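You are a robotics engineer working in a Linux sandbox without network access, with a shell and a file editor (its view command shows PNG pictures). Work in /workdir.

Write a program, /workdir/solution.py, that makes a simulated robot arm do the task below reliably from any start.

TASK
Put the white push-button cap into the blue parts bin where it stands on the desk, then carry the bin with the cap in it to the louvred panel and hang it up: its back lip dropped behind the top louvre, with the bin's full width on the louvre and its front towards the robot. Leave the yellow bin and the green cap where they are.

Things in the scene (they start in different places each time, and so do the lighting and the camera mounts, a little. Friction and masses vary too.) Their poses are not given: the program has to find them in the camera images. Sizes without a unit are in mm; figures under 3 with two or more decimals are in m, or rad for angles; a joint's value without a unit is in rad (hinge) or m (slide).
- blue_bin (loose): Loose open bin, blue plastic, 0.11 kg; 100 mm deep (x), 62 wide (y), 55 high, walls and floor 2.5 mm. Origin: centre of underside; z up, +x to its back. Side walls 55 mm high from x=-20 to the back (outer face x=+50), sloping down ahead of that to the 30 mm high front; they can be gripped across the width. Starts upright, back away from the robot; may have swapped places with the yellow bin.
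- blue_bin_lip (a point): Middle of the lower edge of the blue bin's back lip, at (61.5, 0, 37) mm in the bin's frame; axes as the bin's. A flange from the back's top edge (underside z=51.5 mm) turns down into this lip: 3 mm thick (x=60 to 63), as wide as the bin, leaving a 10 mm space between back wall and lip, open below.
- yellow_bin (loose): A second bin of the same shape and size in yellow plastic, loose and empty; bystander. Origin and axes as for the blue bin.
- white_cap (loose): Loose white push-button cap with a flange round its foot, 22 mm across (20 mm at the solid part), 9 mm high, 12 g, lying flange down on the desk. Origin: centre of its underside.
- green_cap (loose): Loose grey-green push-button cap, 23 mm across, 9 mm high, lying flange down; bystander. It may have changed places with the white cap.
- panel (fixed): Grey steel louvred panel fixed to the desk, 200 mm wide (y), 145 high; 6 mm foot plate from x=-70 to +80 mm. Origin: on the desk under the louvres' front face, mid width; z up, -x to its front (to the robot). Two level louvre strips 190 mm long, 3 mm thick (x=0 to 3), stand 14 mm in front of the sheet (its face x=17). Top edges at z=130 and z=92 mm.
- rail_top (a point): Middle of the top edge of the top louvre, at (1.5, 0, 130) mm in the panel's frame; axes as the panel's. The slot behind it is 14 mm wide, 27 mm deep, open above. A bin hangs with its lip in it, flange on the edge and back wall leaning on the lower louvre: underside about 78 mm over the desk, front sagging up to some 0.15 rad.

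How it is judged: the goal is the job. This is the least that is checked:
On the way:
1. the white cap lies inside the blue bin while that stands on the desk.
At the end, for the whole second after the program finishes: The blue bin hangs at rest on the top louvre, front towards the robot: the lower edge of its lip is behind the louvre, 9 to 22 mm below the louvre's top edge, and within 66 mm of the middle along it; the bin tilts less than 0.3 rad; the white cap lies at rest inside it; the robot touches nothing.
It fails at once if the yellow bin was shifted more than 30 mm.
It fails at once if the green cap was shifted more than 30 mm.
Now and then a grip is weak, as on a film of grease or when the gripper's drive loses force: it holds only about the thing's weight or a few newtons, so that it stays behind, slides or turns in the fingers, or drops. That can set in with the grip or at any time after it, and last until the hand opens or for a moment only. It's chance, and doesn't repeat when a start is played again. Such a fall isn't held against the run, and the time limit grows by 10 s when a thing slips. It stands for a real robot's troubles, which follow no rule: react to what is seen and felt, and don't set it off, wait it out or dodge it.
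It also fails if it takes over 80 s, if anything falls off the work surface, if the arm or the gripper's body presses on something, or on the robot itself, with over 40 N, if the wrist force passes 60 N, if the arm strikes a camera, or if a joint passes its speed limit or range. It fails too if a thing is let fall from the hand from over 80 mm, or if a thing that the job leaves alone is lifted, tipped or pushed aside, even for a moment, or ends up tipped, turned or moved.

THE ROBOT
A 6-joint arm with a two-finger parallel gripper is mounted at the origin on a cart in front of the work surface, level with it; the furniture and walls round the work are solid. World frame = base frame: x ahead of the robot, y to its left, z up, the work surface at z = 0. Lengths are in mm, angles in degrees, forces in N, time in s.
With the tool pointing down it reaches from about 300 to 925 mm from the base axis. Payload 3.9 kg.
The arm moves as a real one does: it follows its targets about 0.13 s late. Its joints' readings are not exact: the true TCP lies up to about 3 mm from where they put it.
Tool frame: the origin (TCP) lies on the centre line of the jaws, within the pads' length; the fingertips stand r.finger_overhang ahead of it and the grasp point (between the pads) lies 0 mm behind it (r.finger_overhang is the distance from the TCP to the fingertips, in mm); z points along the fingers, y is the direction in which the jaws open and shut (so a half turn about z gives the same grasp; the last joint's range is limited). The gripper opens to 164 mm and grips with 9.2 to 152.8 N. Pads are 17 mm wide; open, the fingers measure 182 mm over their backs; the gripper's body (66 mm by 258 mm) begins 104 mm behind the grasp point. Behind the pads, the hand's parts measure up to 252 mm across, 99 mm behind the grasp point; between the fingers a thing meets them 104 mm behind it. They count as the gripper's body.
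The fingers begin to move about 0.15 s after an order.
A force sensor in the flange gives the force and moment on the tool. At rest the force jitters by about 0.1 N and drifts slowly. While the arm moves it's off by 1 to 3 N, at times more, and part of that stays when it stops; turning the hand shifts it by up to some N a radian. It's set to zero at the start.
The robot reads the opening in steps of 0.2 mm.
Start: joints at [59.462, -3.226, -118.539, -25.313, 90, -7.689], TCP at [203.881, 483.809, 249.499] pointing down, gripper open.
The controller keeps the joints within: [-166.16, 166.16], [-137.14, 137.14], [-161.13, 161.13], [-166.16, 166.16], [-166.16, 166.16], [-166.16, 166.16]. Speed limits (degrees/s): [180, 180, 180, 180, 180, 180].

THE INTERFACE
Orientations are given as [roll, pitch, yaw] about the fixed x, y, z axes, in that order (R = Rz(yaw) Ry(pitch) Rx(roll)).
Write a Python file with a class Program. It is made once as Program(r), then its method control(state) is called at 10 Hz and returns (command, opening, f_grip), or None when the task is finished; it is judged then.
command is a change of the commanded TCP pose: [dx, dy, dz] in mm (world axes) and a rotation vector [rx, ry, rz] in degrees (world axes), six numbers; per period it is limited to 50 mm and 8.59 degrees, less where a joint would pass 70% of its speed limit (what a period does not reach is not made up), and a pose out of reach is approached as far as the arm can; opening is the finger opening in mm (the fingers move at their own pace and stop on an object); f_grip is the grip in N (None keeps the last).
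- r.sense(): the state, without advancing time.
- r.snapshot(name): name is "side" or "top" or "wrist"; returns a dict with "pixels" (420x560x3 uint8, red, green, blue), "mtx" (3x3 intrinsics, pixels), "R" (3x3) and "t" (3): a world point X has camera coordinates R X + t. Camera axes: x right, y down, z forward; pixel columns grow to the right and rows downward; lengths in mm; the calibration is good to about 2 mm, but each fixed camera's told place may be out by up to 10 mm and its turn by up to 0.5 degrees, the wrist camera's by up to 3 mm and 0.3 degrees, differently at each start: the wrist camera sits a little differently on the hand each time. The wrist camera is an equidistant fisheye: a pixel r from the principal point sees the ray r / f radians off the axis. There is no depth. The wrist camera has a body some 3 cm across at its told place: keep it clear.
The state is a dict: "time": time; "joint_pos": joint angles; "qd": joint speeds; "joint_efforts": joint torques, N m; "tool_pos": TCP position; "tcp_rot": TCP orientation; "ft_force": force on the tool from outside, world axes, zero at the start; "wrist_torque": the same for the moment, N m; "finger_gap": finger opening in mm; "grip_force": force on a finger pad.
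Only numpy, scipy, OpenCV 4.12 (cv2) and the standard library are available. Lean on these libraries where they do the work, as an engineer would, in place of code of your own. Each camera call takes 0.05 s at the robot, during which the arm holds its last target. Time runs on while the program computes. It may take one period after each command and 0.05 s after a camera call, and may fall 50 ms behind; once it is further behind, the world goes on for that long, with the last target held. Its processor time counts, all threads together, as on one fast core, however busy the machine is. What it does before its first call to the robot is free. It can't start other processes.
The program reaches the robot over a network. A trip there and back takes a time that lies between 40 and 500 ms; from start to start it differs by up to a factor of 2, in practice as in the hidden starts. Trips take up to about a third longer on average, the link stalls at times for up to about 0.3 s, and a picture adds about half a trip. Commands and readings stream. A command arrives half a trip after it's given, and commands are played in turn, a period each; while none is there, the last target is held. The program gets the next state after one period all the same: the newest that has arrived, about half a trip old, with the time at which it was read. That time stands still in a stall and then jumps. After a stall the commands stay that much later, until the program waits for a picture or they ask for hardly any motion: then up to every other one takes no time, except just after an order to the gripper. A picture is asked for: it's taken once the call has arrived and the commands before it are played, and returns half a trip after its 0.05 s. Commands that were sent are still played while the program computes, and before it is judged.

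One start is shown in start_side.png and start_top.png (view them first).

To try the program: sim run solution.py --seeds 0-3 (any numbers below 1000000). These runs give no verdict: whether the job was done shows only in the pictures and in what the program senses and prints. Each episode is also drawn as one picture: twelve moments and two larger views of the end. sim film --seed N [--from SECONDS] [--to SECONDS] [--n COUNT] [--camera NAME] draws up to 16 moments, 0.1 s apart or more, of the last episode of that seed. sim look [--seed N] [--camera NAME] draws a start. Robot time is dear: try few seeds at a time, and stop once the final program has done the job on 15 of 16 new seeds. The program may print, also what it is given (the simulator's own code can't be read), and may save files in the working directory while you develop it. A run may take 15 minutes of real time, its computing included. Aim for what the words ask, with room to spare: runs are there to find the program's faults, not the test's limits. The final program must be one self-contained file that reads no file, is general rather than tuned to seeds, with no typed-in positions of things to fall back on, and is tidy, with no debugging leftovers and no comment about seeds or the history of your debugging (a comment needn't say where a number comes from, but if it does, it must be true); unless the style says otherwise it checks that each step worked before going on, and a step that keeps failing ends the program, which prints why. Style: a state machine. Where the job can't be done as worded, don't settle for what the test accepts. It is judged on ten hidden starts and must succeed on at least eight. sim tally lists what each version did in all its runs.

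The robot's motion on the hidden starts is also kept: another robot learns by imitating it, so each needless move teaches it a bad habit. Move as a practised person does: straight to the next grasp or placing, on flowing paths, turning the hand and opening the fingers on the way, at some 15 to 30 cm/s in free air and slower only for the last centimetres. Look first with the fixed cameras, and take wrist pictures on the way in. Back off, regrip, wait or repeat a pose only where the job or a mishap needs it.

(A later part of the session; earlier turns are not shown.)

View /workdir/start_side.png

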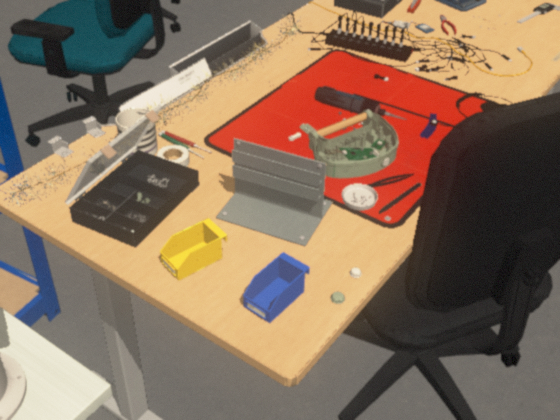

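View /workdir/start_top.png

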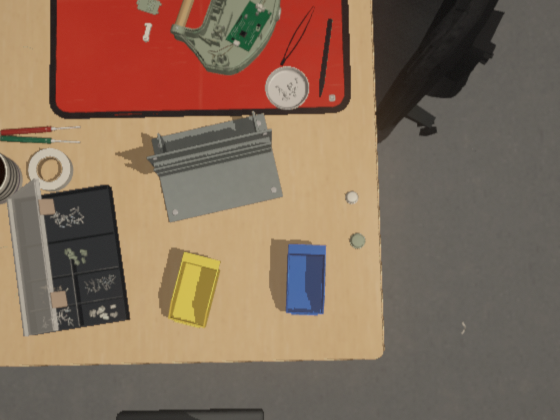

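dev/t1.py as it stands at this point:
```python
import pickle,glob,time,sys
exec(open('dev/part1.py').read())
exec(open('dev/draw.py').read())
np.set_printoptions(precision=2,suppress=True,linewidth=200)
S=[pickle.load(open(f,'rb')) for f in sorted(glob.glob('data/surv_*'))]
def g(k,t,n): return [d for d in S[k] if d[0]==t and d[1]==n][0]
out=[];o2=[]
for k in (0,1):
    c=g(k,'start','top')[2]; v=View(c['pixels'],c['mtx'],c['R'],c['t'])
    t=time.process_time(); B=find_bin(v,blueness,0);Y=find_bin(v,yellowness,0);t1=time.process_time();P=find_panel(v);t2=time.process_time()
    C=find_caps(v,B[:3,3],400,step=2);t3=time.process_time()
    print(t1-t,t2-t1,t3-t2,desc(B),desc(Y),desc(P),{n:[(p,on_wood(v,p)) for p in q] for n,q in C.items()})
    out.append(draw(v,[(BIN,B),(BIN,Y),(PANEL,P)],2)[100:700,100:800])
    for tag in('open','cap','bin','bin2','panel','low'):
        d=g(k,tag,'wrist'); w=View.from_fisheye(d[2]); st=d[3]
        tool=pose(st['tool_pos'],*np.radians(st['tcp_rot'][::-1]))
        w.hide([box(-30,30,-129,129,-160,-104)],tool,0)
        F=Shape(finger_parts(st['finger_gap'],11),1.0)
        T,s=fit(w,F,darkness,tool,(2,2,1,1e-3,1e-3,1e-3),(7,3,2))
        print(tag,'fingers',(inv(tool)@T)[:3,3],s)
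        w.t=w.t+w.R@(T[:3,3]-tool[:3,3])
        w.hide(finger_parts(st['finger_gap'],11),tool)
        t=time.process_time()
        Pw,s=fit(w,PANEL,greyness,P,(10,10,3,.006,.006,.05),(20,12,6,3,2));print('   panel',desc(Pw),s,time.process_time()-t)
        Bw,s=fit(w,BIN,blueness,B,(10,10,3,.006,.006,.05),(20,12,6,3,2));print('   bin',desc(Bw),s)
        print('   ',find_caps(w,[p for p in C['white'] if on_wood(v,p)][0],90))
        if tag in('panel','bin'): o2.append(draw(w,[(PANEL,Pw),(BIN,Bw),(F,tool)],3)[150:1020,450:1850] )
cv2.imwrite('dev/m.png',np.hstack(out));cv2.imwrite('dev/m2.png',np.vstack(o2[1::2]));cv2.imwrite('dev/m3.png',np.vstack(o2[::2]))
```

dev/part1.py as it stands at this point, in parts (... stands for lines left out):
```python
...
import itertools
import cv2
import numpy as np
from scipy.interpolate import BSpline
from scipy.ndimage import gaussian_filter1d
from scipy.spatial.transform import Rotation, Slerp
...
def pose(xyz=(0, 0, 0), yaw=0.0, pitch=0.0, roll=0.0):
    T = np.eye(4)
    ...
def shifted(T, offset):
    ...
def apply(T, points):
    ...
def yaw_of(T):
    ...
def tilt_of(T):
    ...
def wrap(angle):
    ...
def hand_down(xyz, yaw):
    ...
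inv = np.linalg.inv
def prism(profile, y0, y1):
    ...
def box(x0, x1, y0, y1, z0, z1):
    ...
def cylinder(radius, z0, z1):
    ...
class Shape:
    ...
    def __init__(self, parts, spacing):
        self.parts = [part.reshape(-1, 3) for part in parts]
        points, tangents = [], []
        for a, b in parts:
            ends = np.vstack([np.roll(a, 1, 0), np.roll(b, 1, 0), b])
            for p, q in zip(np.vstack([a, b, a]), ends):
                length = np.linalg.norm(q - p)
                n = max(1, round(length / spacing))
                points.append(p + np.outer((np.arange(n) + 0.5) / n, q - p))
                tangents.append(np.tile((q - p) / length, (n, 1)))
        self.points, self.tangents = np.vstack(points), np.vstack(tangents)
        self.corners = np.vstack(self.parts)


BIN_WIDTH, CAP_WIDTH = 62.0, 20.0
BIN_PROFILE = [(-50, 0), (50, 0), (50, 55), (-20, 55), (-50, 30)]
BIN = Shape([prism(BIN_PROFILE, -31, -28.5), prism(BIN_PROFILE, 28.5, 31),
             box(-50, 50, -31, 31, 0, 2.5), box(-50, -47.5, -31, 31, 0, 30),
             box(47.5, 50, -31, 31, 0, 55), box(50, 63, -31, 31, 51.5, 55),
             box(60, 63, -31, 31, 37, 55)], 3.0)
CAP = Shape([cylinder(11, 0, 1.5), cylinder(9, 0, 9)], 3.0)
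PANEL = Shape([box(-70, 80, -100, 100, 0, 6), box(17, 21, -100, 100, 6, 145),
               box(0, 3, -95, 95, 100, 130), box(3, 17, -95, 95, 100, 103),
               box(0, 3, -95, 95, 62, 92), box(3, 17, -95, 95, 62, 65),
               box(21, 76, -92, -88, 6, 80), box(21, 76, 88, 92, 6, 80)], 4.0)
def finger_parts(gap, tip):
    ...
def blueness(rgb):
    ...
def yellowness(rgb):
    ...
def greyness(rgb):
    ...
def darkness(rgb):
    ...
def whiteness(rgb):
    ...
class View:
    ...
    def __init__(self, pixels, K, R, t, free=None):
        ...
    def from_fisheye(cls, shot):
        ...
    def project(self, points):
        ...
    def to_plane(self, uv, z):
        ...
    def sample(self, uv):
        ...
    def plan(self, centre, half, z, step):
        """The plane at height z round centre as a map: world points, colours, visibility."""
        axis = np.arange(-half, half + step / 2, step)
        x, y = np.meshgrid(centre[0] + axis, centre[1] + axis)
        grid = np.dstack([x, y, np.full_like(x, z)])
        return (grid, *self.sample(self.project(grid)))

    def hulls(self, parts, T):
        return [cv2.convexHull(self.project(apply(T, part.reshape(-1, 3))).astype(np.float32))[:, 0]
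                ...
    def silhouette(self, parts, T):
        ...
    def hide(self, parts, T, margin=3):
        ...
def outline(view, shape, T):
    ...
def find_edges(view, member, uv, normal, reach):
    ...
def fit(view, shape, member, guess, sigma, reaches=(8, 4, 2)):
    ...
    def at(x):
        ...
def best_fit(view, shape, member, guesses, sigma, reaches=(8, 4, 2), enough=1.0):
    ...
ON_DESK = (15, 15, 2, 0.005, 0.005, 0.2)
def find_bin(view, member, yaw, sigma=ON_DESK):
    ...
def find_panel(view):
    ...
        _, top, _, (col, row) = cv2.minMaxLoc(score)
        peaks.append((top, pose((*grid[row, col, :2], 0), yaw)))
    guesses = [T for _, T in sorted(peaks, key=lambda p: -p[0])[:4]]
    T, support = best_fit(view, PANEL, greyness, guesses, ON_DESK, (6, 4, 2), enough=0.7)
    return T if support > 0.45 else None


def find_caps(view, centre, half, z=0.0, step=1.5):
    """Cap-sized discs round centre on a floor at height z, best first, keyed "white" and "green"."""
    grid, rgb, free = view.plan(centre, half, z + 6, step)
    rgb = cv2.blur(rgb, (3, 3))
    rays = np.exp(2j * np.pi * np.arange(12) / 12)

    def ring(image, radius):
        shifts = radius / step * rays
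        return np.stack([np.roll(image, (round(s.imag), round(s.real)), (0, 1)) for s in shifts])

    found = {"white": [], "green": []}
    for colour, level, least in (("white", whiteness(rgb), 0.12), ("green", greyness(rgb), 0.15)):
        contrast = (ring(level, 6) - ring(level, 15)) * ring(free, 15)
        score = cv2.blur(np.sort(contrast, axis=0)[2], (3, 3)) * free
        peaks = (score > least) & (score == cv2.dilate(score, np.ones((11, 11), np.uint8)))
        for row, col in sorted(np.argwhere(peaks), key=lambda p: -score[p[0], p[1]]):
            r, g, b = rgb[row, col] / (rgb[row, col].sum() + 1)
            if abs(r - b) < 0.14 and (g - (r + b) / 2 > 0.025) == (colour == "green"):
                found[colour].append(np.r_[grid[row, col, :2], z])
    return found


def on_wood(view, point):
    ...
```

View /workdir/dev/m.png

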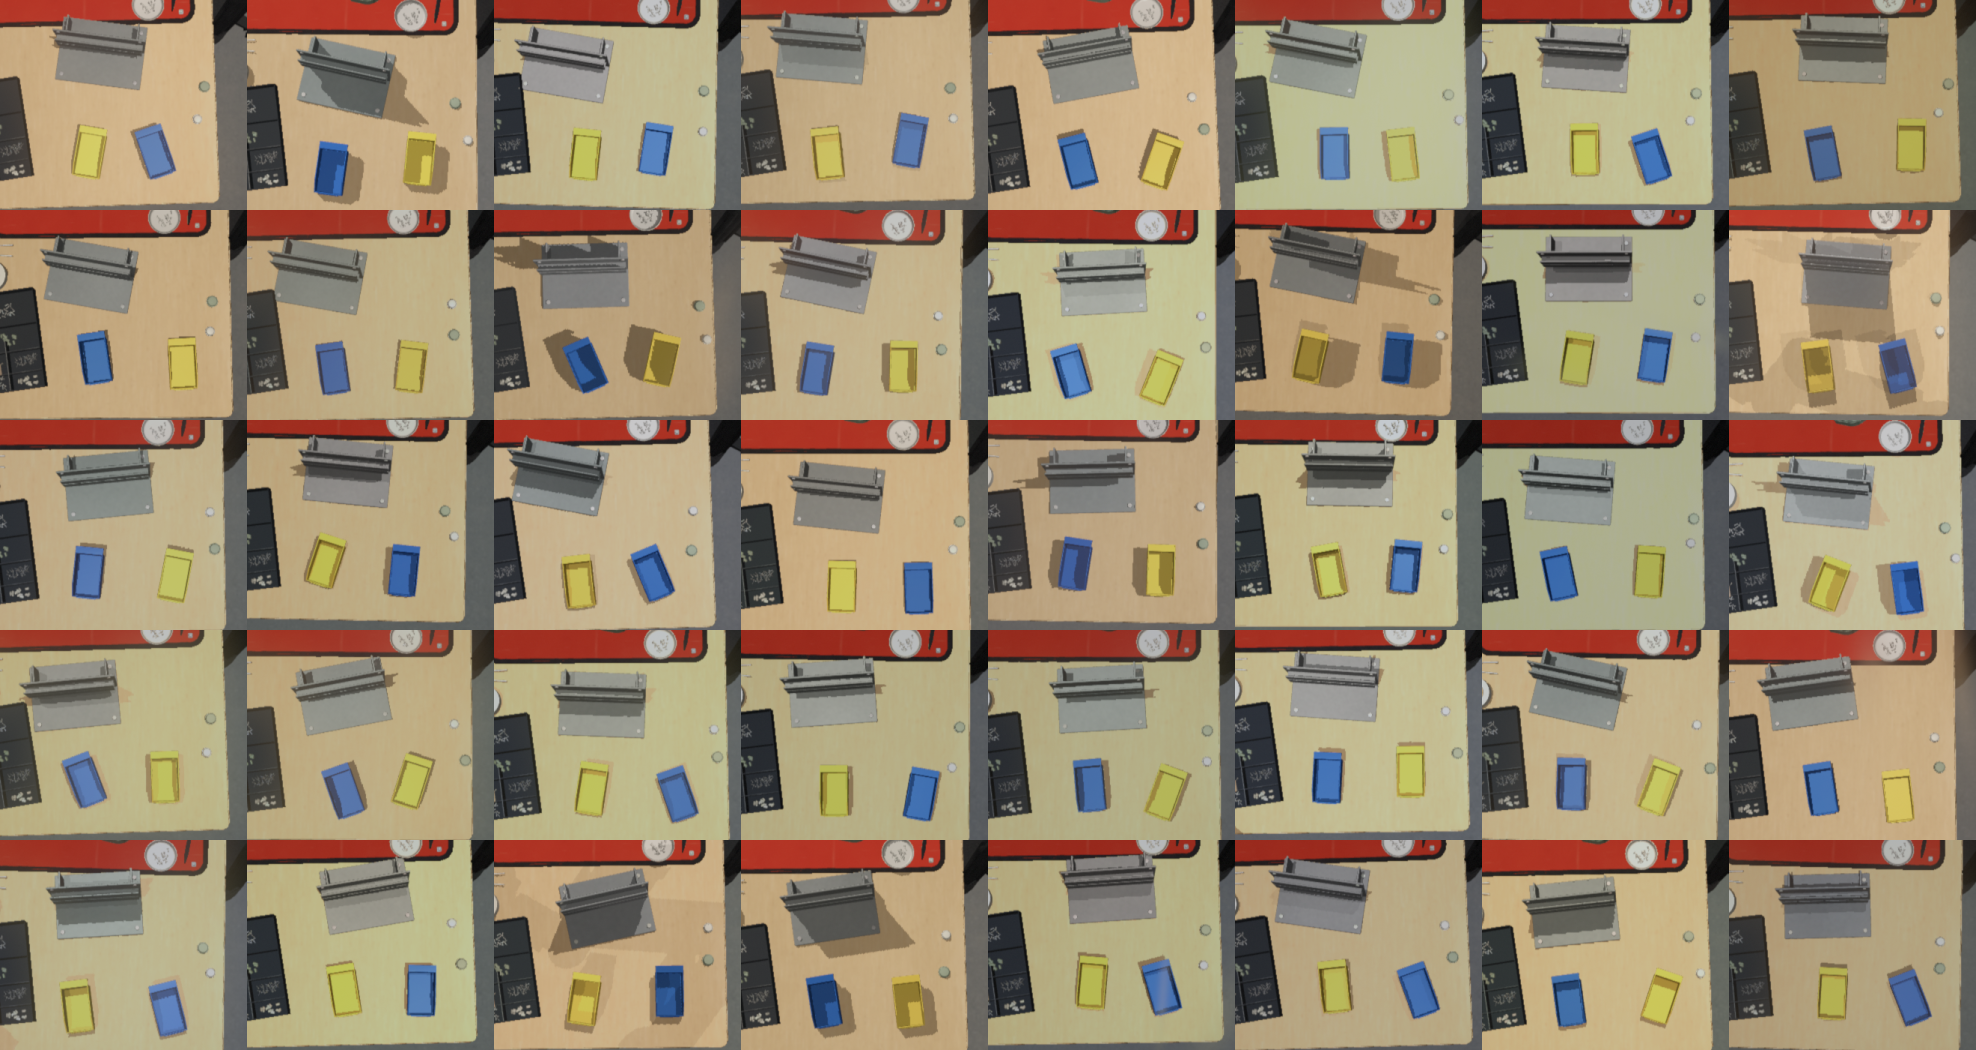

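```bash
cd /workdir; python3 - <<'E'
s=open('dev/part1.py').read()
s=s.replace("box(21, 76, -92, -88, 6, 80), box(21, 76, 88, 92, 6, 80)","box(21, 76, -92, -88, 6, 50), box(21, 76, 88, 92, 6, 50)")
a=s.index("def find_caps")
s=s[:a]+'''def find_caps(view, centre, half, z=0.0):
    """Cap-sized discs round centre on a floor at height z, clearest first: (point, colour, on wood)."""
    step = 1.5
    grid, rgb, free = view.plan(centre, half, z + 5, step)
    level = cv2.log(rgb + 20)
    gx, gy = (cv2.Sobel(level, -1, *order, scale=1 / 8) for order in ((1, 0), (0, 1)))
    # A disc has an edge at its radius, and none further out, in nearly every direction.
    weakest = [np.full(free.shape, np.inf, np.float32)] * 3
    for angle in np.arange(6) * np.pi / 6:
        ray = np.array([np.cos(angle), np.sin(angle)])
        edge = cv2.transform(np.abs(cv2.addWeighted(gx, ray[0], gy, ray[1], 0)), np.ones((1, 3))) * free
        rim = cv2.dilate(edge, np.ones((3, 3), np.uint8))
        for side in (-ray / step, ray / step):
            value = (np.roll(rim, np.round(10 * side).astype(int), (1, 0))
                     - np.roll(edge, np.round(16 * side).astype(int), (1, 0)))
            for i, kept in enumerate(weakest):
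                weakest[i], value = np.minimum(kept, value), np.maximum(kept, value)
    score = cv2.GaussianBlur(weakest[2], (0, 0), 1.0) * free
    peaks = np.argwhere((score > 0.03) & (score == cv2.dilate(score, np.ones((11, 11), np.uint8))))
    caps = []
    for row, col in sorted(peaks, key=lambda p: -score[p[0], p[1]])[:150]:
        inner, outer = (view.sample(view.project(grid[row, col] + cylinder(r, 0, 0)[:1]))[0][0] for r in (5, 16))
        r, g, b = np.median(inner, 0) / (np.median(inner, 0).sum() + 1)
        if abs(r - b) > 0.14 or np.ptp(np.percentile(greyness(inner), (15, 85))) > 0.7:
            continue
        brighter = np.percentile(whiteness(inner) - whiteness(outer), 30)
        colour = "green" if g - (r + b) / 2 > 0.018 else "white" if brighter > 0.1 else None
        wood = np.mean((greyness(outer) < 0.65) & (outer[:, 1] > 0.6 * outer[:, 0])) > 0.55
        if colour:
            caps.append((np.r_[grid[row, col, :2], z], colour, wood, score[row, col], brighter, g - (r + b) / 2))
    return caps
'''
s=s.replace('''        grid = np.dstack([x, y, np.full_like(x, z)])
        return (grid, *self.sample(self.project(grid)))''','''        grid = np.dstack([x, y, np.full_like(x, z)])
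        H = self.K @ np.column_stack([self.R[:, :2] * step, self.R @ grid[0, 0] + self.t])
        rgb, free = (cv2.warpPerspective(image, H, x.shape, flags=mode | cv2.WARP_INVERSE_MAP)
                     for image, mode in ((self.rgb, cv2.INTER_LINEAR), (self.free, cv2.INTER_NEAREST)))
        return grid, rgb, free > 0''')
open('dev/part1.py','w').write(s)
E
cat > dev/t2.py <<'E'
import pickle,glob,time,sys
exec(open('dev/part1.py').read())
exec(open('dev/draw.py').read())
np.set_printoptions(precision=2,suppress=True,linewidth=200)
c=pickle.load(open(sorted(glob.glob('data/surv_*'))[0],'rb'))[0][2]
out=[]
for f in sorted(glob.glob('data/top_*')):
    v=View(cv2.imread(f)[...,::-1],c['mtx'],c['R'],c['t'])
    t=time.process_time(); B=find_bin(v,blueness,0);Y=find_bin(v,yellowness,0);t1=time.process_time();P=find_panel(v);t2=time.process_time()
    C=find_caps(v,v.to_plane(v.K[None,:2,2],0)[0],350);t3=time.process_time()
    su=lambda sh,m,T: None if T is None else round(fit(v,sh,m,T,ON_DESK,(2,))[1],2)
    print(f[9:11],np.array([t1-t,t2-t1,t3-t2]),su(BIN,blueness,B),su(BIN,yellowness,Y),su(PANEL,greyness,P),len(C),[(q[0][:2].astype(int).tolist(),q[1][0],str(np.round(np.array(q[3:])*100,1))) for q in C if q[2]])
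    out.append(draw(v,[(BIN,B),(BIN,Y),(PANEL,P)],1)[70:350,70:400])
I=[cv2.resize(i,(247,210),interpolation=cv2.INTER_AREA) for i in out]
cv2.imwrite('dev/m.png',np.vstack([np.hstack(I[k:k+8]) for k in range(0,40,8)]))
E
OMP_NUM_THREADS=1 OPENBLAS_NUM_THREADS=1 python3 dev/t2.py
```

```text
10 [0.03 0.28 0.1 ] 0.92 0.83 0.59 30 [([879, -167], 'g', '[ 15.3 -56.6  22.6]'), ([821, -103], 'g', '[ 14.3 -31.3   2.9]'), ([866, -104], 'g', '[ 13.1 -15.    3.2]'), ([851, -46], 'g', '[12.8  5.2  2.7]'), ([504, -317], 'w', '[11.2 23.   0.6]'), ([870, -163], 'g', '[ 10.9 -60.7  14.8]'), ([857, -94], 'g', '[ 10.5 -18.5   3.5]'), ([879, -134], 'g', '[  8.8 -25.8  17.9]'), ([846, -89], 'g', '[  8.1 -18.3   3.2]'), ([849, -133], 'g', '[  7.8 -14.   21.6]'), ([842, -143], 'g', '[  7.3 -89.2  22.9]'), ([837, -91], 'g', '[ 7.3 -2.1  3. ]'), ([869, -50], 'g', '[  7.1 -22.5   3.8]'), ([885, -119], 'g', '[  6.8 -10.5   3.9]'), ([806, -83], 'g', '[ 6.6 -4.   3.1]'), ([863, -74], 'g', '[ 6.5 -3.7  3.1]'), ([881, -89], 'g', '[6.3 2.6 3.2]'), ([869, -143], 'g', '[  4.6 -27.9  24.5]'), ([800, -112], 'g', '[ 4.5 -7.6  2. ]'), ([881, -185], 'g', '[ 4.3 29.3  2.9]'), ([848, -167], 'g', '[ 4.2 23.9  3.2]'), ([824, -82], 'g', '[ 3.9 -0.8  3. ]'), ([816, -71], 'w', '[ 3.6 12.8  1.1]'), ([579, -337], 'g', '[ 3.2 -5.8  2.9]')]
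11 [0.03 0.25 0.1 ] 0.91 0.95 0.92 36 [([800, -137], 'g', '[ 23.  -35.2   3.3]'), ([879, -133], 'g', '[ 19.2 -23.6   3.5]'), ([845, -142], 'g', '[ 17.7 -20.4   3.1]'), ([833, -82], 'g', '[17.   9.6  2.7]'), ([836, -131], 'g', '[ 15.6 -17.8   3.2]'), ([845, -203], 'g', '[ 12.3 -26.5   8. ]'), ([857, -125], 'g', '[12.1 13.   2.8]'), ([455, -370], 'w', '[11.3 27.2  0.4]'), ([869, -128], 'g', '[ 11.3 -12.7   3.4]'), ([824, -181], 'g', '[  10.9 -103.8   24.5]'), ([834, -113], 'g', '[  9.3 -42.5   3.4]'), ([825, -205], 'g', '[ 9.  26.   3.1]'), ([857, -107], 'g', '[  8.8 -54.5   4. ]'), ([866, -145], 'g', '[8.6 6.4 3.1]'), ([786, -118], 'g', '[ 8.2 -5.   3.5]'), ([873, -217], 'g', '[  8.1 -89.6  23.9]'), ([879, -119], 'g', '[ 7.7 -9.9  4.1]'), ([866, -160], 'g', '[ 7.6 -8.7  4. ]'), ([873, -233], 'g', '[7.4 5.9 3.2]'), ([848, -88], 'g', '[  7.3 -29.7   4.2]'), ([870, -116], 'g', '[  7.  -20.8   3.9]'), ([810, -191], 'g', '[6.6 7.6 3.3]'), ([866, -176], 'g', '[  6.3 -81.6  20.3]'), ([782, -146], 'g', '[ 6.3 -9.6  3.2]'), ([852, -74], 'g', '[  6.  -13.1   3. ]'), ([542, -343], 'g', '[6.  5.2 2.9]'), ([855, -223], 'g', '[ 5.6 48.1  2.8]'), ([629, 136], 'w', '[ 3.6 24.3  0.5]'), ([879, -169], 'g', '[3.4 0.6 3.1]')]
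12 [0.02 0.26 0.11] 0.85 0.82 0.52 29 [([861, -196], 'g', '[ 12.2 -46.8  10.7]'), ([476, -341], 'w', '[12.1 20.  -0. ]'), ([875, -167], 'g', '[  8.4 -27.4  20.1]'), ([569, -349], 'g', '[ 6.6 -2.7  3. ]'), ([869, -182], 'g', '[  5.3 -27.   21.8]'), ([657, 139], 'w', '[ 4.1 16.   0.3]')]
13 [0.02 0.24 0.08] 1.0 0.98 0.96 25 [([879, -146], 'g', '[ 14.8 -49.6  14.7]'), ([840, -134], 'g', '[ 14.6 -31.9   2.1]'), ([506, -350], 'w', '[12.  23.9  0.7]'), ([882, -124], 'g', '[ 11.9 -35.2   2.5]'), ([872, -77], 'g', '[11.3 14.   2.8]'), ([867, -121], 'g', '[  9.4 -23.6   3. ]'), ([881, -106], 'g', '[8.9 0.4 3. ]'), ([867, -140], 'g', '[ 8.  -8.8  3.3]'), ([866, -175], 'g', '[  7.6 -72.8  17.4]'), ([879, -193], 'g', '[  7.4 -31.3  14.1]'), ([879, -208], 'g', '[5.8 7.8 3.3]'), ([824, -125], 'g', '[ 5.  10.2  2.6]'), ([819, -143], 'g', '[  5.  -10.7   2.2]'), ([881, -164], 'g', '[  4.5 -22.4  18.3]'), ([869, -200], 'g', '[ 4.3 25.5  3.1]'), ([669, 139], 'w', '[ 4.2 22.3  0.7]'), ([851, -188], 'g', '[ 3.7 13.6  3.3]'), ([879, -173], 'g', '[  3.4 -21.1  17.3]')]
14 [0.02 0.24 0.09] 0.93 0.81 0.8 37 [([881, -116], 'g', '[ 17.1 -19.9   3.4]'), ([804, -124], 'g', '[ 14.9 -27.3   3.1]'), ([842, -137], 'g', '[ 14.4 -78.7  16.4]'), ([554, -332], 'w', '[14.  22.8  0.5]'), ([852, -187], 'g', '[ 13.8 -42.5  11.5]'), ([848, -125], 'g', '[ 13.1 -14.5   3. ]'), ([833, -68], 'g', '[11.8  8.1  3.1]'), ([879, -149], 'g', '[11.7 -0.1  3.2]'), ([842, -182], 'g', '[ 11.  -48.1  11.9]'), ([879, -218], 'g', '[10.2 12.8  2.8]'), ([843, -115], 'g', '[ 10.1 -34.1   3. ]'), ([860, -109], 'g', '[10.  11.1  3. ]'), ([828, -112], 'g', '[  9.4 -21.2   3.4]'), ([789, -104], 'g', '[8.7 0.5 3.4]'), ([819, -112], 'g', '[ 8.7 -2.9  2.9]'), ([879, -200], 'g', '[  8.6 -98.6  25.7]'), ([854, -145], 'g', '[ 8.5 -7.7 15.2]'), ([824, -164], 'g', '[  8.  -86.   24.9]'), ([831, -155], 'g', '[  8.  -10.7  23. ]'), ([870, -145], 'g', '[ 6.7 -3.   3.4]'), ([837, -98], 'g', '[  6.3 -34.5   3.3]'), ([852, -85], 'g', '[  6.2 -25.8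   4. ]'), ([852, -68], 'g', '[  6.  -21.    3.8]'), ([782, -133], 'g', '[  5.3 -10.5   2.4]'), ([870, -128], 'g', '[4.9 6.1 3.2]'), ([812, -181], 'g', '[ 4.4 -0.1  3.4]')]
15 [0.02 0.26 0.08] 0.94 0.9 0.94 38 [([870, -199], 'g', '[  9.8 -33.3  10.8]'), ([728, -244], 'g', '[  9.4 -68.9   2. ]'), ([881, -203], 'g', '[  9.3 -39.   15.2]'), ([879, -152], 'g', '[6.9 5.  6.9]'), ([678, -403], 'g', '[  5.9 -74.1   2.7]'), ([560, -358], 'g', '[ 5.2 -1.7  3. ]'), ([864, -167], 'g', '[  4.5 -20.2  16.6]'), ([681, 42], 'g', '[  3.5 -48.4   2.2]'), ([440, -211], 'g', '[  3.3 -25.    1.9]'), ([677, 55], 'g', '[ 3.1 -8.3  3.2]')]
16 [0.03 0.31 0.11] 0.92 0.92 0.62 31 [([500, -341], 'w', '[12.5 23.6  0. ]'), ([869, -199], 'g', '[ 12.2 -63.8  13.1]'), ([881, -205], 'g', '[ 11.4 -69.6  23. ]'), ([881, -173], 'g', '[  6.9 -26.3  15.9]'), ([858, -187], 'g', '[  6.4 -14.4  17.9]'), ([563, -359], 'g', '[5.6 0.3 3.1]')]
17 [0.03 0.27 0.11] 0.95 0.92 0.96 27 [([837, -128], 'g', '[ 18.7 -33.7   3.5]'), ([881, -205], 'g', '[17.9 11.4  5.1]'), ([881, -118], 'g', '[ 17.2 -50.7   4.1]'), ([393, 78], 'g', '[ 16.  -31.2   1.8]'), ([879, -140], 'g', '[ 15.4 -48.3  19. ]'), ([870, -71], 'g', '[15.4 12.8  4.3]'), ([881, -53], 'g', '[14.8 -5.1  4.4]'), ([518, -346], 'g', '[13.5 30.7  2.1]'), ([881, -97], 'g', '[ 12.1 -19.    4.6]'), ([866, -193], 'g', '[ 9.9 41.8  5. ]'), ([870, -115], 'g', '[  9.1 -53.2   5.1]'), ([824, -107], 'g', '[9.1 4.3 4.3]'), ([860, -169], 'g', '[  8.8 -78.8  24.1]'), ([879, -158], 'g', '[  8.2 -23.3  25.5]'), ([849, -181], 'g', '[ 7.1 17.3  4.7]'), ([867, -128], 'g', '[6.2 2.5 5.1]'), ([818, -145], 'g', '[5.8 0.4 3.1]'), ([879, -178], 'g', '[  5.2 -21.8  21.6]'), ([881, -187], 'g', '[  5.2 -38.8  14.2]'), ([881, -85], 'g', '[  4.1 -17.    4.2]')]
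18 [0.03 0.3  0.11] 0.89 0.82 None 33 [([879, -163], 'g', '[18.9  0.2  4.4]'), ([881, -145], 'g', '[15.3  5.9  3.4]'), ([813, -142], 'g', '[ 14.9 -29.5   3.4]'), ([857, -143], 'g', '[ 14.5 -18.1   3.5]'), ([843, -86], 'g', '[14.3  8.5  3.9]'), ([836, -182], 'g', '[ 13.4 -97.9  24.9]'), ([498, -346], 'w', '[13.4 28.5  0.7]'), ([870, -127], 'g', '[13.3  7.1  3.3]'), ([849, -134], 'g', '[ 12.6 -17.1   3.6]'), ([863, -203], 'g', '[ 11.7 -34.6  10. ]'), ([881, -130], 'g', '[11.2 -4.9  3.6]'), ([851, -197], 'g', '[ 11.2 -35.8  14.4]'), ([840, -205], 'g', '[ 9.  36.   3.5]'), ([869, -109], 'g', '[  9.  -45.3   3.4]'), ([848, -116], 'g', '[  7.8 -35.5   3.6]'), ([863, -161], 'g', '[  7.7 -11.8  15.3]'), ([800, -121], 'g', '[6.9 4.8 3.8]'), ([873, -176], 'g', '[  6.8 -35.7  20.4]'), ([863, -86], 'g', '[  6.7 -24.9   3.8]'), ([854, -68], 'g', '[ 6.7 -8.7  2.5]'), ([822, -196], 'g', '[6.4 5.3 3.6]'), ([794, -151], 'g', '[ 6.3 -7.7  3.9]'), ([879, -208], 'g', '[  5.4 -90.5  27.1]'), ([657, 132], 'w', '[ 4.5 14.2  0.7]'), ([648, 127], 'w', '[ 3.8 23.9  0.7]'), ([848, -100], 'g', '[3.7 2.  3.4]')]
19 [0.03 0.32 0.14] 0.76 0.81 0.52 34 [([857, -122], 'g', '[ 16.9 -26.9   4. ]'), ([812, -122], 'g', '[ 15.9 -40.8   3. ]'), ([561, -335], 'w', '[15.3 23.8  1.1]'), ([879, -143], 'g', '[15.2 -0.2  5.1]'), ([851, -112], 'g', '[ 14.9 -40.2   3.3]'), ([879, -211], 'g', '[13.3  9.7  4.3]'), ([842, -67], 'g', '[13.2 11.9  3.9]'), ([860, -182], 'g', '[ 12.  -52.4  12. ]'), ([881, -110], 'g', '[11.8 -3.3  4.3]'), ([849, -134], 'g', '[ 10.7 -68.7  17.2]'), ([836, -163], 'g', '[ 10.6 -93.   22.5]'), ([879, -125], 'g', '[10.5  8.   4.2]'), ([837, -109], 'g', '[ 10.4 -32.8   4. ]'), ([869, -107], 'g', '[10.   3.4  4.2]'), ([851, -157], 'g', '[  9.2 -36.4  19.7]'), ([846, -97], 'g', '[  8.3 -43.    3.8]'), ([839, -130], 'g', '[ 8.3 -8.6  4.2]'), ([839, -185], 'g', '[ 7.5 38.9  4.2]'), ([861, -142], 'g', '[ 7.1 -8.2 16.1]'), ([630, -131], 'g', '[  6.7 -35.4   1.9]'), ([860, -70], 'g', '[  6.4 -25.8   3.4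]'), ([797, -112], 'g', '[ 5.9 -0.5  3.2]'), ([867, -89], 'g', '[  5.6 -49.5   3.4]'), ([872, -155], 'g', '[  5.3 -37.9  18.3]'), ([638, 141], 'w', '[ 4.5 10.9  1. ]'), ([821, -175], 'g', '[ 4.4 12.6  4.2]'), ([881, -98], 'g', '[  4.2 -19.    3.3]'), ([881, -160], 'g', '[  4.  -45.2  22.3]'), ([491, -340], 'g', '[ 3.7 -4.2  3.1]')]
20 [0.04 0.33 0.13] 0.95 0.79 0.83 25 [([843, -152], 'g', '[ 18.5 -95.6  23.7]'), ([879, -175], 'g', '[ 10.7 -47.1  22.2]'), ([860, -100], 'g', '[  9.9 -17.4   3.4]'), ([860, -167], 'g', '[  9.4 -31.8  14.3]'), ([870, -170], 'g', '[  9.3 -44.5  13.4]'), ([824, -104], 'g', '[  9.1 -17.    3.3]'), ([858, -124], 'g', '[  8.7 -77.1  18.7]'), ([848, -97], 'g', '[  8.2 -17.4   3.4]'), ([881, -145], 'g', '[  8.  -35.7  19. ]'), ([852, -53], 'g', '[ 8.  -4.8  3.2]'), ([870, -58], 'g', '[  7.5 -21.5   4. ]'), ([477, -352], 'w', '[ 6.7 21.5  0.7]'), ([555, -340], 'g', '[6.4 2.1 3. ]'), ([807, -91], 'g', '[ 5.4 -6.1  3.7]'), ([870, -131], 'g', '[  5.4 -44.8  15.6]'), ([869, -110], 'g', '[ 4.4 -8.6  3.6]'), ([857, -83], 'g', '[  4.  -24.9   3.5]'), ([809, -145], 'g', '[3.7 0.  2. ]'), ([801, -110], 'g', '[ 3.2 -7.1  2.2]'), ([831, -167], 'g', '[3.2 4.4 2.7]')]
21 [0.02 0.35 0.13] 0.72 0.83 0.54 34 [([533, -317], 'w', '[12.5 24.4  0.4]'), ([857, -113], 'g', '[10.8  8.6  2.7]'), ([842, -101], 'g', '[9.8 2.7 2.9]'), ([843, -190], 'g', '[  6.9 -22.2   4.2]'), ([839, -158], 'g', '[  6.4 -24.   14.1]'), ([881, -196], 'g', '[5.7 5.5 2.5]'), ([458, -325], 'g', '[5.5 1.6 2.9]'), ([848, -148], 'g', '[ 5.4 -8.1 11. ]'), ([881, -179], 'g', '[  5.  -68.9  16.4]'), ([864, -163], 'g', '[  4.5 -57.1  14.6]'), ([852, -176], 'g', '[ 4.1 -0.2 13.4]'), ([831, -175], 'g', '[  3.6 -19.5  14.1]')]
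22 [0.02 0.33 0.46] 0.7 0.84 None 34 [([846, -203], 'g', '[ 13.1 -45.8   7.6]'), ([533, -355], 'w', '[12.4 20.8 -0.3]'), ([881, -208], 'g', '[ 9.2 21.3  3. ]'), ([857, -173], 'g', '[  6.8 -18.9  18.9]'), ([462, -364], 'g', '[ 6.3 -2.5  2.7]')]
23 [0.03 0.31 0.12] 0.94 0.75 0.54 30 [([861, -65], 'g', '[17.6  2.4  2.5]'), ([828, -121], 'g', '[ 15.9 -24.8   3.8]'), ([864, -136], 'g', '[ 15.4 -83.   21.1]'), ([887, -122], 'g', '[14.2 -8.4  3.5]'), ([869, -112], 'g', '[ 13.1 -35.8   3.5]'), ([881, -187], 'g', '[ 12.  -42.9  20.1]'), ([872, -184], 'g', '[ 11.9 -30.1  10.8]'), ([864, -157], 'g', '[ 11.3 -42.9  23.2]'), ([491, -335], 'w', '[10.8 28.   0.8]'), ([873, -49], 'g', '[10.7 -1.6  4.4]'), ([881, -107], 'g', '[ 9.5 -4.9  3. ]'), ([855, -109], 'g', '[  9.4 -23.1   3.7]'), ([858, -148], 'g', '[ 8.2  8.9 11.3]'), ([848, -160], 'g', '[  8.  -80.3  23. ]'), ([879, -169], 'g', '[  7.6 -19.7  25.2]'), ([815, -100], 'g', '[7.3 1.5 3.7]'), ([870, -92], 'g', '[ 6.7 -4.8  3.4]'), ([843, -107], 'g', '[ 6.7 -2.3  3.2]'), ([809, -127], 'g', '[  6.5 -10.3   3.7]'), ([573, -323], 'g', '[4.8 4.2 3.3]'), ([836, -176], 'g', '[ 4.7 -2.   3.5]'), ([812, -110], 'g', '[4.7 6.6 3.9]'), ([881, -146], 'g', '[  3.7 -20.6  16.3]'), ([873, -202], 'g', '[ 3.3 30.3  3.3]')]
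24 [0.03 0.36 0.13] 0.99 0.88 0.97 27 [([681, -5], 'g', '[ 11.  -59.5   2.3]'), ([879, -170], 'g', '[ 10.  -55.7  20.2]'), ([485, -353], 'w', '[ 9.2 15.7  0.1]'), ([572, -368], 'g', '[9.1 1.1 2.8]'), ([875, -203], 'g', '[  8.6 -52.3  17.6]'), ([483, -128], 'g', '[ 4.2 -9.5  3.2]'), ([669, 133], 'w', '[ 3.8 15.3 -0.2]'), ([456, -122], 'g', '[  3.2 -29.6   3.5]')]
25 [0.04 0.38 0.12] 0.96 0.79 0.69 32 [([827, -124], 'g', '[ 20.6 -35.6   2.7]'), ([867, -115], 'g', '[ 15.7 -42.5   2.8]'), ([872, -127], 'g', '[ 14.7 -20.3   3.6]'), ([860, -67], 'w', '[14.1 11.7  1.2]'), ([881, -122], 'g', '[ 12.6 -42.9   3.3]'), ([881, -190], 'g', '[ 12.5 -38.5  19.1]'), ([869, -185], 'g', '[ 11.  -30.7   9.4]'), ([861, -137], 'g', '[  9.4 -39.5  15.3]'), ([882, -109], 'g', '[9.1 0.7 3.5]'), ([500, -349], 'w', '[ 8.8 24.9  0.7]'), ([870, -97], 'g', '[ 8.3 -6.3  3.5]'), ([852, -188], 'g', '[ 7.3 36.8  3.2]'), ([815, -103], 'g', '[ 6.7 -3.1  2.9]'), ([851, -166], 'g', '[  6.6 -81.5  20.4]'), ([578, -343], 'g', '[6.1 1.9 2.6]'), ([864, -163], 'g', '[  5.9 -32.8  20.6]'), ([695, 136], 'g', '[ 5.8 -8.3  1.8]'), ([807, -136], 'g', '[  5.8 -11.3   3.1]'), ([836, -175], 'g', '[5.5 8.3 4.3]'), ([642, 141], 'g', '[  5.5 -24.7   2.3]'), ([822, -92], 'w', '[ 5.4 16.3  1.1]'), ([882, -91], 'g', '[  5.4 -38.7   3.8]'), ([879, -209], 'g', '[ 5.2 18.7  3.2]'), ([879, -173], 'g', '[ 4.8 -8.1 19. ]'), ([810, -113], 'g', '[4.5 6.3 3. ]'), ([881, -151], 'g', '[  3.1 -17.7  16.3]')]
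26 [0.04 0.28 0.1 ] 0.82 0.84 0.62 33 [([564, -347], 'w', '[12.  24.2  0.5]'), ([858, -187], 'g', '[  9.9 -54.2  12.1]'), ([849, -161], 'g', '[  7.3 -31.6  18.7]'), ([860, -146], 'g', '[  6.3 -19.   14.6]'), ([870, -160], 'g', '[  5.3 -35.6  17.4]'), ([887, -178], 'g', '[  3.8 -31.7  21.9]')]
27 [0.02 0.29 0.15] 0.85 0.82 0.6 29 [([869, -115], 'g', '[ 18.9 -24.2   3.9]'), ([833, -122], 'g', '[ 17.7 -43.7   3.7]'), ([866, -67], 'g', '[15.2  6.9  3.4]'), ([852, -163], 'g', '[ 14.7 -97.1  24.4]'), ([881, -128], 'g', '[ 14.6 -27.8   3.9]'), ([509, -338], 'w', '[14.1 23.7  0.9]'), ([879, -187], 'g', '[ 11.5 -30.    9. ]'), ([867, -179], 'g', '[  8.7 -45.8  16.4]'), ([882, -86], 'g', '[  8.6 -48.3   4.9]'), ([867, -136], 'g', '[  8.4 -59.1  18.5]'), ([819, -112], 'g', '[7.9 4.3 4. ]'), ([857, -187], 'g', '[ 7.7 46.8  4.1]'), ([866, -170], 'g', '[  7.5 -20.2  22.1]'), ([882, -109], 'g', '[  6.5 -15.1   3.7]'), ([708, 1], 'g', '[  6.5 -59.8   1.9]'), ([881, -73], 'g', '[  5.8 -36.8   5.1]'), ([879, -145], 'g', '[  5.7 -38.7  16.6]'), ([572, -323], 'g', '[ 5.3 -0.4  3.3]'), ([879, -206], 'g', '[ 3.6 24.1  3.9]')]
28 [0.03 0.29 0.11] 0.97 0.83 0.85 24 [([567, -323], 'w', '[14.5 24.9 -0.1]'), ([881, -137], 'g', '[  9.4 -38.4  19.1]'), ([479, -319], 'g', '[4.8 1.8 2.7]')]
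29 [0.02 0.27 0.11] 0.98 0.84 0.66 36 [([881, -130], 'g', '[ 21.5 -25.    4.3]'), ([800, -136], 'g', '[ 18.3 -30.9   3.8]'), ([846, -137], 'g', '[ 15.4 -19.7   4.1]'), ([840, -125], 'g', '[ 14.9 -33.8   4.1]'), ([833, -79], 'g', '[14.  14.9  4.1]'), ([849, -199], 'g', '[ 12.2 -31.7   9.1]'), ([479, -350], 'w', '[11.3 27.1  1.1]'), ([822, -176], 'g', '[ 10.9 -98.4  23.7]'), ([827, -122], 'g', '[  9.9 -23.7   4.1]'), ([858, -121], 'g', '[ 9.9 12.3  3.9]'), ([879, -164], 'g', '[9.7 1.  4.1]'), ([869, -157], 'g', '[ 9.4 -5.6  5. ]'), ([875, -230], 'g', '[ 8.8 21.8  3.4]'), ([875, -212], 'g', '[  8.  -95.3  26.5]'), ([848, -157], 'g', '[  7.8 -42.6  17.6]'), ([780, -143], 'g', '[  7.8 -13.1   3.8]'), ([857, -103], 'g', '[  7.7 -46.2   4.2]'), ([828, -166], 'g', '[  7.7 -15.1  22.2]'), ([836, -110], 'g', '[  7.5 -35.    4.1]'), ([828, -200], 'g', '[ 7.  41.8  3.9]'), ([869, -140], 'g', '[6.6 6.3 4.1]'), ([881, -184], 'g', '[  6.3 -94.7  27.4]'), ([870, -173], 'g', '[  5.4 -87.1  22.2]'), ([812, -191], 'g', '[5.2 4.9 4. ]'), ([849, -85], 'g', '[  5.1 -20.5   4.6]'), ([879, -146], 'g', '[ 4.8 -0.2  4. ]'), ([839, -212], 'g', '[ 3.6 25.2  3.8]'), ([641, 141], 'w', '[ 3.3 13.3  0.7]')]
30 [0.02 0.25 0.08] 0.89 0.78 0.59 23 [([576, -353], 'w', '[18.  25.2  0.4]'), ([881, -70], 'g', '[10.9 30.1  2. ]'), ([887, -128], 'g', '[10.6 18.7  2.8]'), ([879, -208], 'g', '[  9.3 -46.4  10.1]'), ([867, -181], 'g', '[  7.  -26.4  16.7]'), ([492, -359], 'g', '[7.  1.7 2.9]'), ([863, -193], 'g', '[  5.9 -18.8  17. ]'), ([879, -164], 'g', '[ 5.1 -0.7 12.3]')]
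31 [0.02 0.26 0.09] 0.94 0.78 0.72 27 [([867, -187], 'g', '[ 15.  -37.   10.5]'), ([479, -341], 'w', '[14.6 12.4  0.6]'), ([842, -164], 'g', '[ 14.2 -98.7  23.5]'), ([869, -73], 'g', '[ 10.1 -45.    5.3]'), ([879, -158], 'g', '[  9.9 -30.1  19.7]'), ([846, -187], 'g', '[ 8.1 47.2  4.4]'), ([855, -172], 'g', '[  6.  -19.   22.3]'), ([561, -355], 'g', '[ 5.8 -1.1  3.3]'), ([875, -107], 'g', '[ 4.3 11.5  4. ]')]
32 [0.02 0.24 0.1 ] 0.81 0.86 0.9 26 [([494, -343], 'w', '[14.5 12.9 -0. ]'), ([858, -181], 'g', '[ 11.5 -38.7  13. ]'), ([551, -353], 'g', '[ 9.4 -2.1  3. ]'), ([873, -154], 'g', '[  8.6 -31.3  18. ]'), ([863, -140], 'g', '[  7.3 -28.1  16. ]')]
33 [0.02 0.23 0.09] 0.88 0.98 0.69 30 [([879, -209], 'g', '[14.9 27.6  2.4]'), ([837, -205], 'g', '[ 11.  -40.4  12.6]'), ([632, 58], 'g', '[ 7.6 -1.4  2.5]'), ([530, -364], 'g', '[5.6 3.3 2.7]'), ([866, -182], 'g', '[  5.2 -97.   20.8]'), ([459, -380], 'w', '[ 4.8 13.8 -0.1]')]
34 [0.02 0.24 0.08] 0.86 0.96 0.97 36 [([882, -43], 'g', '[12.3 16.2  2.2]'), ([495, -338], 'w', '[11.3 26.9  0.6]'), ([864, -185], 'g', '[ 9.6 35.4  3.4]'), ([879, -178], 'g', '[  9.  -48.9  12.5]'), ([701, -389], 'g', '[  7.6 -57.6   2.5]'), ([656, 72], 'g', '[  7.3 -49.2   2. ]'), ([881, -89], 'g', '[  7.1 -12.1   2.9]'), ([852, -178], 'g', '[ 6.6 30.1  3.7]'), ([743, -233], 'g', '[  6.4 -47.3   2.2]'), ([869, -170], 'g', '[  6.2 -44.7  13.6]'), ([627, 73], 'g', '[ 6.2 -8.7  2.7]'), ([881, -163], 'g', '[  6.  -11.9  16.1]'), ([618, 82], 'g', '[  5.6 -23.9   3. ]'), ([575, -353], 'g', '[ 4.2 -2.4  3.3]'), ([399, 43], 'g', '[  3.  -75.8   2.8]')]
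35 [0.02 0.24 0.08] 0.76 0.98 0.95 34 [([818, -128], 'g', '[ 16.6 -39.1   2. ]'), ([863, -131], 'g', '[ 15.3 -21.1   3.2]'), ([857, -119], 'g', '[ 13.6 -29.2   2.9]'), ([851, -73], 'g', '[12.3  7.2  2.3]'), ([561, -341], 'w', '[12.  26.8  1.5]'), ([608, 139], 'g', '[11.2  2.5  2.2]'), ([851, -140], 'g', '[ 10.7 -16.4   9.9]'), ([845, -194], 'g', '[ 9.9 32.5  3.7]'), ([881, -133], 'g', '[9.9 4.8 4.2]'), ([879, -149], 'g', '[ 9.8 -2.2  4. ]'), ([881, -200], 'g', '[  9.5 -38.2  14.8]'), ([873, -97], 'g', '[  8.7 -63.2   2. ]'), ([869, -73], 'g', '[  8.4 -32.4   2. ]'), ([861, -190], 'g', '[  6.9 -28.6  11.1]'), ([803, -109], 'g', '[ 6.8 -6.6  2.6]'), ([828, -185], 'g', '[6.7 1.5 3.2]'), ([854, -103], 'g', '[  6.6 -35.3   3.3]'), ([863, -101], 'g', '[ 6.3 -2.8  3.6]'), ([881, -220], 'g', '[ 6.  -2.2  2.1]'), ([873, -112], 'g', '[ 5.5 12.2  3.9]'), ([870, -212], 'g', '[ 5.1 31.9  3.2]'), ([855, -169], 'g', '[  4.1 -20.8  14.2]'), ([839, -169], 'g', '[  3.5 -57.4  14.3]'), ([872, -178], 'g', '[ 3.5 -3.3 14.1]'), ([857, -206], 'g', '[ 3.1 17.   3.5]')]
36 [0.02 0.26 0.09] 0.98 0.91 0.69 43 [([548, -370], 'w', '[12.7 23.8  0.4]'), ([858, -130], 'g', '[11.7 11.6  3.2]'), ([851, -206], 'g', '[  9.9 -65.7  13.8]'), ([708, -256], 'g', '[  7.1 -73.    2.4]'), ([651, -10], 'g', '[  6.8 -47.6   2.8]'), ([870, -182], 'g', '[  6.6 -75.7  22.4]'), ([839, -193], 'g', '[  6.5 -32.9  22.8]'), ([659, -412], 'g', '[  6.3 -60.9   3.1]'), ([665, 141], 'g', '[  4.8 -18.3   2.9]'), ([806, 151], 'g', '[3.6 0.1 3.7]'), ([485, -377], 'g', '[ 3.3 -1.1  3.2]')]
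37 [0.02 0.26 0.09] 0.96 0.8 0.63 33 [([461, -347], 'w', '[13.3 26.7  0.1]'), ([845, -200], 'g', '[ 11.5 -48.6  18.9]'), ([668, 30], 'g', '[  8.9 -65.1   2. ]'), ([857, -163], 'g', '[ 8.6 -1.8 13.8]'), ([879, -181], 'g', '[  7.9 -75.   20.2]'), ([554, -368], 'g', '[ 7.6 -1.1  3.3]'), ([867, -176], 'g', '[  6.7 -39.8  20.4]')]
38 [0.02 0.24 0.09] 0.94 0.9 0.9 38 [([474, -365], 'w', '[14.3 22.5  0. ]'), ([854, -205], 'g', '[ 10.  -27.8   8.6]'), ([656, -19], 'g', '[  9.9 -57.1   2.8]'), ([660, -406], 'g', '[  4.8 -70.9   1.8]'), ([546, -370], 'g', '[ 4.6 -1.2  3. ]'), ([846, -172], 'g', '[  4.5 -22.   18.5]'), ([843, -190], 'g', '[  4.5 -18.7  15.9]'), ([885, -190], 'g', '[  3.1 -66.9  19.7]'), ([861, -190], 'g', '[ 3.1 -7.2 16.9]')]
39 [0.02 0.24 0.1 ] 0.95 0.84 0.79 26 [([590, -350], 'w', '[12.8 24.7 -0.1]'), ([879, -202], 'g', '[ 10.8 -48.1  10.5]'), ([695, 10], 'g', '[  6.8 -30.9   1.9]'), ([494, -376], 'g', '[ 5.4 -1.7  2.8]')]
40 [0.02 0.24 0.09] 0.89 0.86 0.9 30 [([860, -160], 'g', '[ 19.1 -19.4   4.1]'), ([879, -179], 'g', '[15.4 -6.8  3.9]'), ([558, -359], 'w', '[14.9 27.8  0.6]'), ([836, -199], 'g', '[  14.3 -106.6   25.6]'), ([881, -163], 'g', '[14.2  2.9  3.8]'), ([872, -145], 'g', '[12.6 11.7  3.8]'), ([860, -223], 'g', '[ 11.7 -28.2   6.3]'), ([881, -145], 'g', '[ 11.5 -19.1   3.8]'), ([839, -223], 'g', '[10.3 32.   3.7]'), ([866, -101], 'g', '[  7.8 -37.3   4. ]'), ([876, -250], 'g', '[5.1 3.9 3.2]'), ([647, 118], 'w', '[ 3.3 15.8  0.5]')]
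41 [0.02 0.26 0.09] 0.95 0.93 0.77 34 [([842, -134], 'g', '[ 15.3 -17.2   2.1]'), ([834, -124], 'g', '[ 14.5 -18.2   2.6]'), ([528, -337], 'w', '[14.3 25.   0.4]'), ([830, -74], 'w', '[12.7 10.8  1.5]'), ([855, -118], 'g', '[11.4  7.4  2.7]'), ([881, -127], 'g', '[ 10.5 -21.8   2.6]'), ([867, -121], 'g', '[ 9.9 -9.   2.7]'), ([831, -143], 'g', '[  9.4 -16.6   9.1]'), ([846, -194], 'g', '[  8.3 -35.3   6.6]'), ([873, -112], 'g', '[  8.2 -21.5   2.3]'), ([833, -107], 'g', '[  7.7 -38.4   2.4]'), ([824, -196], 'g', '[ 7.6 28.8  2.2]'), ([852, -146], 'g', '[6.8 0.2 6.1]'), ([815, -119], 'g', '[ 6.3 -1.1  2.6]'), ([879, -199], 'g', '[6.3 4.3 3.4]'), ([866, -154], 'g', '[ 6.1 -1.4  2.8]'), ([881, -214], 'g', '[5.3 0.3 3. ]'), ([845, -88], 'g', '[  5.2 -25.    2.4]'), ([881, -184], 'g', '[  4.9 -61.1  14.9]'), ([786, -122], 'g', '[ 4.6 10.3  2.2]'), ([825, -163], 'g', '[ 4.4 -5.2 11.3]'), ([866, -137], 'g', '[4.  5.4 2.9]'), ([851, -67], 'g', '[ 3.6 -5.6  2. ]'), ([870, -208], 'g', '[  3.2 -56.4  13.6]')]
42 [0.02 0.26 0.09] 0.95 0.88 0.7 36 [([471, -346], 'w', '[12.3 21.6  0. ]'), ([845, -197], 'g', '[ 11.  -29.    8.6]'), ([848, -157], 'g', '[  7.9 -27.2  12.3]'), ([881, -203], 'g', '[5.9 6.3 2.9]'), ([530, -332], 'g', '[5.4 2.5 3. ]'), ([638, 141], 'w', '[ 4.  21.2 -0.1]'), ([861, -170], 'g', '[  3.1 -29.8  13.8]')]
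43 [0.02 0.24 0.1 ] 0.97 0.88 0.78 35 [([879, -131], 'g', '[ 15.6 -17.3   3.5]'), ([585, -335], 'w', '[12.8 22.2  0.8]'), ([879, -190], 'g', '[ 11.6 -47.3  11.6]'), ([881, -112], 'g', '[10.8 -2.4  3.5]'), ([866, -184], 'g', '[  8.4 -48.   16.6]'), ([879, -145], 'g', '[ 8.1 12.1 13.5]'), ([857, -191], 'g', '[ 7.8 51.9  4.1]'), ([866, -175], 'g', '[  6.6 -20.8  21.2]'), ([876, -73], 'g', '[  6.1 -33.4   4.3]'), ([635, 139], 'w', '[ 5.7 16.5  1.2]'), ([650, 139], 'w', '[ 5.2 14.6  1.2]'), ([879, -206], 'g', '[ 5.  26.9  3.9]'), ([881, -173], 'g', '[  4.3 -16.9  25.2]'), ([879, -158], 'g', '[  3.8 -25.8  25.1]')]
44 [0.02 0.24 0.1 ] 0.95 0.95 0.92 35 [([819, -140], 'g', '[ 17.5 -27.    3.7]'), ([864, -140], 'g', '[ 14.2 -19.    4.1]'), ([575, -358], 'w', '[14.  29.4  0.5]'), ([851, -82], 'g', '[13.9 12.4  3.2]'), ([857, -131], 'g', '[ 12.2 -18.4   4.1]'), ([855, -151], 'g', '[ 12.  -40.5  14.7]'), ([867, -202], 'g', '[ 11.8 -27.6  10.2]'), ([840, -181], 'g', '[ 10.9 -85.9  24.2]'), ([879, -175], 'g', '[  9.7 -31.9  20.8]'), ([846, -127], 'g', '[  9.2 -24.1   4.3]'), ([848, -203], 'g', '[ 9.1 42.   3.9]'), ([879, -160], 'g', '[9.1 1.  7. ]'), ([867, -160], 'g', '[  8.9 -27.2  14.6]'), ([806, -119], 'g', '[ 8.6 -1.1  3.7]'), ([855, -115], 'g', '[  8.3 -32.4   4. ]'), ([870, -103], 'g', '[  7.9 -50.4   4.2]'), ([879, -139], 'g', '[ 7.3 -7.7  4.1]'), ([870, -82], 'g', '[  6.7 -29.2   3.7]'), ([798, -149], 'g', '[ 5.9 -7.4  2.3]'), ([872, -220], 'g', '[ 5.5 27.4  4. ]'), ([879, -125], 'g', '[5.5 5.6 4.2]'), ([881, -208], 'g', '[  5.4 -70.9  26.7]'), ([503, -356], 'g', '[5.2 2.7 3.1]'), ([602, 61], 'g', '[  5.1 -86.2   2.2]'), ([831, -193], 'g', '[ 4.9 16.1  3.6]'), ([803, -130], 'g', '[4.  8.9 4. ]'), ([654, 135], 'w', '[ 3.5 13.9  0.5]'), ([623, 133], 'w', '[ 3.5 18.5  0.6]')]
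45 [0.02 0.26 0.1 ] 0.96 0.98 0.62 41 [([881, -115], 'g', '[ 23.4 -22.3   3.7]'), ([803, -122], 'g', '[ 19.6 -39.    3.5]'), ([848, -124], 'g', '[ 18.3 -22.1   3.7]'), ([842, -112], 'g', '[ 17.  -31.9   3.8]'), ([560, -337], 'w', '[13.9 30.4  0.8]'), ([834, -65], 'g', '[13.5 15.8  3.6]'), ([881, -148], 'g', '[11.7  0.1  3.3]'), ([858, -89], 'g', '[ 10.1 -52.9   4.8]'), ([840, -179], 'g', '[ 10.  -39.6  16.4]'), ([830, -109], 'g', '[  9.8 -40.7   3.8]'), ([870, -143], 'g', '[ 9.6 -1.3  3.7]'), ([860, -107], 'g', '[9.5 9.2 3.3]'), ([824, -163], 'g', '[  8.8 -81.7  22.2]'), ([831, -152], 'g', '[  8.5 -19.   21.3]'), ([845, -94], 'g', '[ 8.5 -9.3  3.6]'), ([794, -158], 'g', '[  8.4 -18.1   4. ]'), ([828, -185], 'g', '[ 7.7 35.1  3.5]'), ([881, -131], 'g', '[ 7.4 -0.7  3.5]'), ([864, -155], 'g', '[  7.  -63.6  19.6]'), ([852, -143], 'g', '[  6.6 -19.9  15.6]'), ([879, -199], 'g', '[  6.3 -83.5  24. ]'), ([783, -130], 'g', '[ 6.2 -9.8  3.9]'), ([854, -202], 'g', '[ 6.1 24.1  3.4]'), ([870, -127], 'g', '[6.  5.2 3.3]'), ([785, -140], 'g', '[ 5.8 -7.1  4. ]'), ([854, -59], 'g', '[  5.8 -24.4   3.9]'), ([881, -170], 'g', '[  4.9 -61.2  26.7]'), ([798, -91], 'w', '[ 4.3 14.8  0.8]'), ([476, -329], 'g', '[3.5 6.  3.3]')]
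46 [0.02 0.25 0.1 ] 0.98 0.94 0.83 27 [([489, -358], 'w', '[13.4 25.6 -0. ]'), ([881, -199], 'g', '[  9.1 -77.9  16.9]'), ([879, -166], 'g', '[  8.3 -67.   22.5]'), ([570, -367], 'g', '[ 6.1 -1.2  3.2]')]
47 [0.02 0.24 0.1 ] 0.95 0.92 0.9 24 [([879, -196], 'g', '[ 13.2 -65.1  14.2]'), ([581, -347], 'w', '[12.9 28.9 -0. ]'), ([879, -154], 'g', '[ 9.1 -5.1 15.3]'), ([869, -191], 'g', '[  9.  -37.   17.7]')]
48 [0.02 0.26 0.1 ] 0.79 0.84 0.58 42 [([798, -130], 'g', '[ 21.1 -34.8   4.2]'), ([881, -122], 'g', '[ 20.1 -33.3   4.6]'), ([843, -130], 'g', '[ 18.9 -25.3   4.7]'), ([836, -119], 'g', '[ 16.8 -34.2   4.7]'), ([830, -73], 'g', '[14.6 18.   4.5]'), ([470, -364], 'w', '[13.1 24.   1.5]'), ([855, -113], 'g', '[13.1  4.6  4.7]'), ([869, -118], 'g', '[ 12.6 -23.5   4.8]'), ([848, -190], 'g', '[ 12.6 -48.9  15.5]'), ([837, -185], 'g', '[  9.6 -33.7  16.2]'), ([845, -77], 'g', '[  9.3 -36.    4.5]'), ([833, -104], 'g', '[  8.8 -44.7   4.6]'), ([843, -86], 'g', '[  8.3 -28.9   4.6]'), ([786, -109], 'g', '[8.3 0.9 4.5]'), ([848, -148], 'g', '[ 7.9  1.6 16.5]'), ([854, -95], 'g', '[  7.7 -48.6   4.9]'), ([825, -191], 'g', '[ 7.6 41.   4.6]'), ([881, -178], 'g', '[   7.4 -104.1   28. ]'), ([869, -164], 'g', '[  7.4 -73.6  22. ]'), ([872, -107], 'g', '[  7.4 -18.6   4.8]'), ([708, -235], 'g', '[  7.3 -64.7   2.4]'), ([866, -148], 'g', '[ 7.3 -9.2  5.1]'), ([557, -341], 'g', '[7.  2.9 3. ]'), ([875, -221], 'g', '[ 6.8 14.3  4.1]'), ([815, -118], 'g', '[ 6.7 -1.1  4.6]'), ([779, -137], 'g', '[  6.4 -15.1   5. ]'), ([839, -55], 'g', '[ 6.2 -7.4  2.2]'), ([812, -181], 'g', '[ 6.1 14.2  5.8]'), ([824, -169], 'g', '[   5.9 -103.2   27.1]'), ([864, -133], 'g', '[5.4 2.9 4.7]'), ([609, 133], 'g', '[4.4 0.3 1.9]'), ([872, -202], 'g', '[   4.3 -101.    27.9]'), ([881, -157], 'g', '[4.1 0.6 4.8]'), ([881, -209], 'g', '[ 3.9 -3.7  7.5]'), ([881, -193], 'g', '[3.9 3.3 5.6]')]
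49 [0.02 0.26 0.12] 1.0 0.84 0.83 31 [([543, -349], 'w', '[15.4 25.1  0.5]'), ([858, -215], 'g', '[ 13.3 -35.5   9.9]'), ([666, 15], 'g', '[  8.6 -31.8   2.3]'), ([854, -185], 'g', '[  5.9 -25.3  18.7]'), ([659, 127], 'w', '[ 4.6 26.8  0.8]'), ([867, -203], 'g', '[ 3.  -8.3 16.7]')]
```

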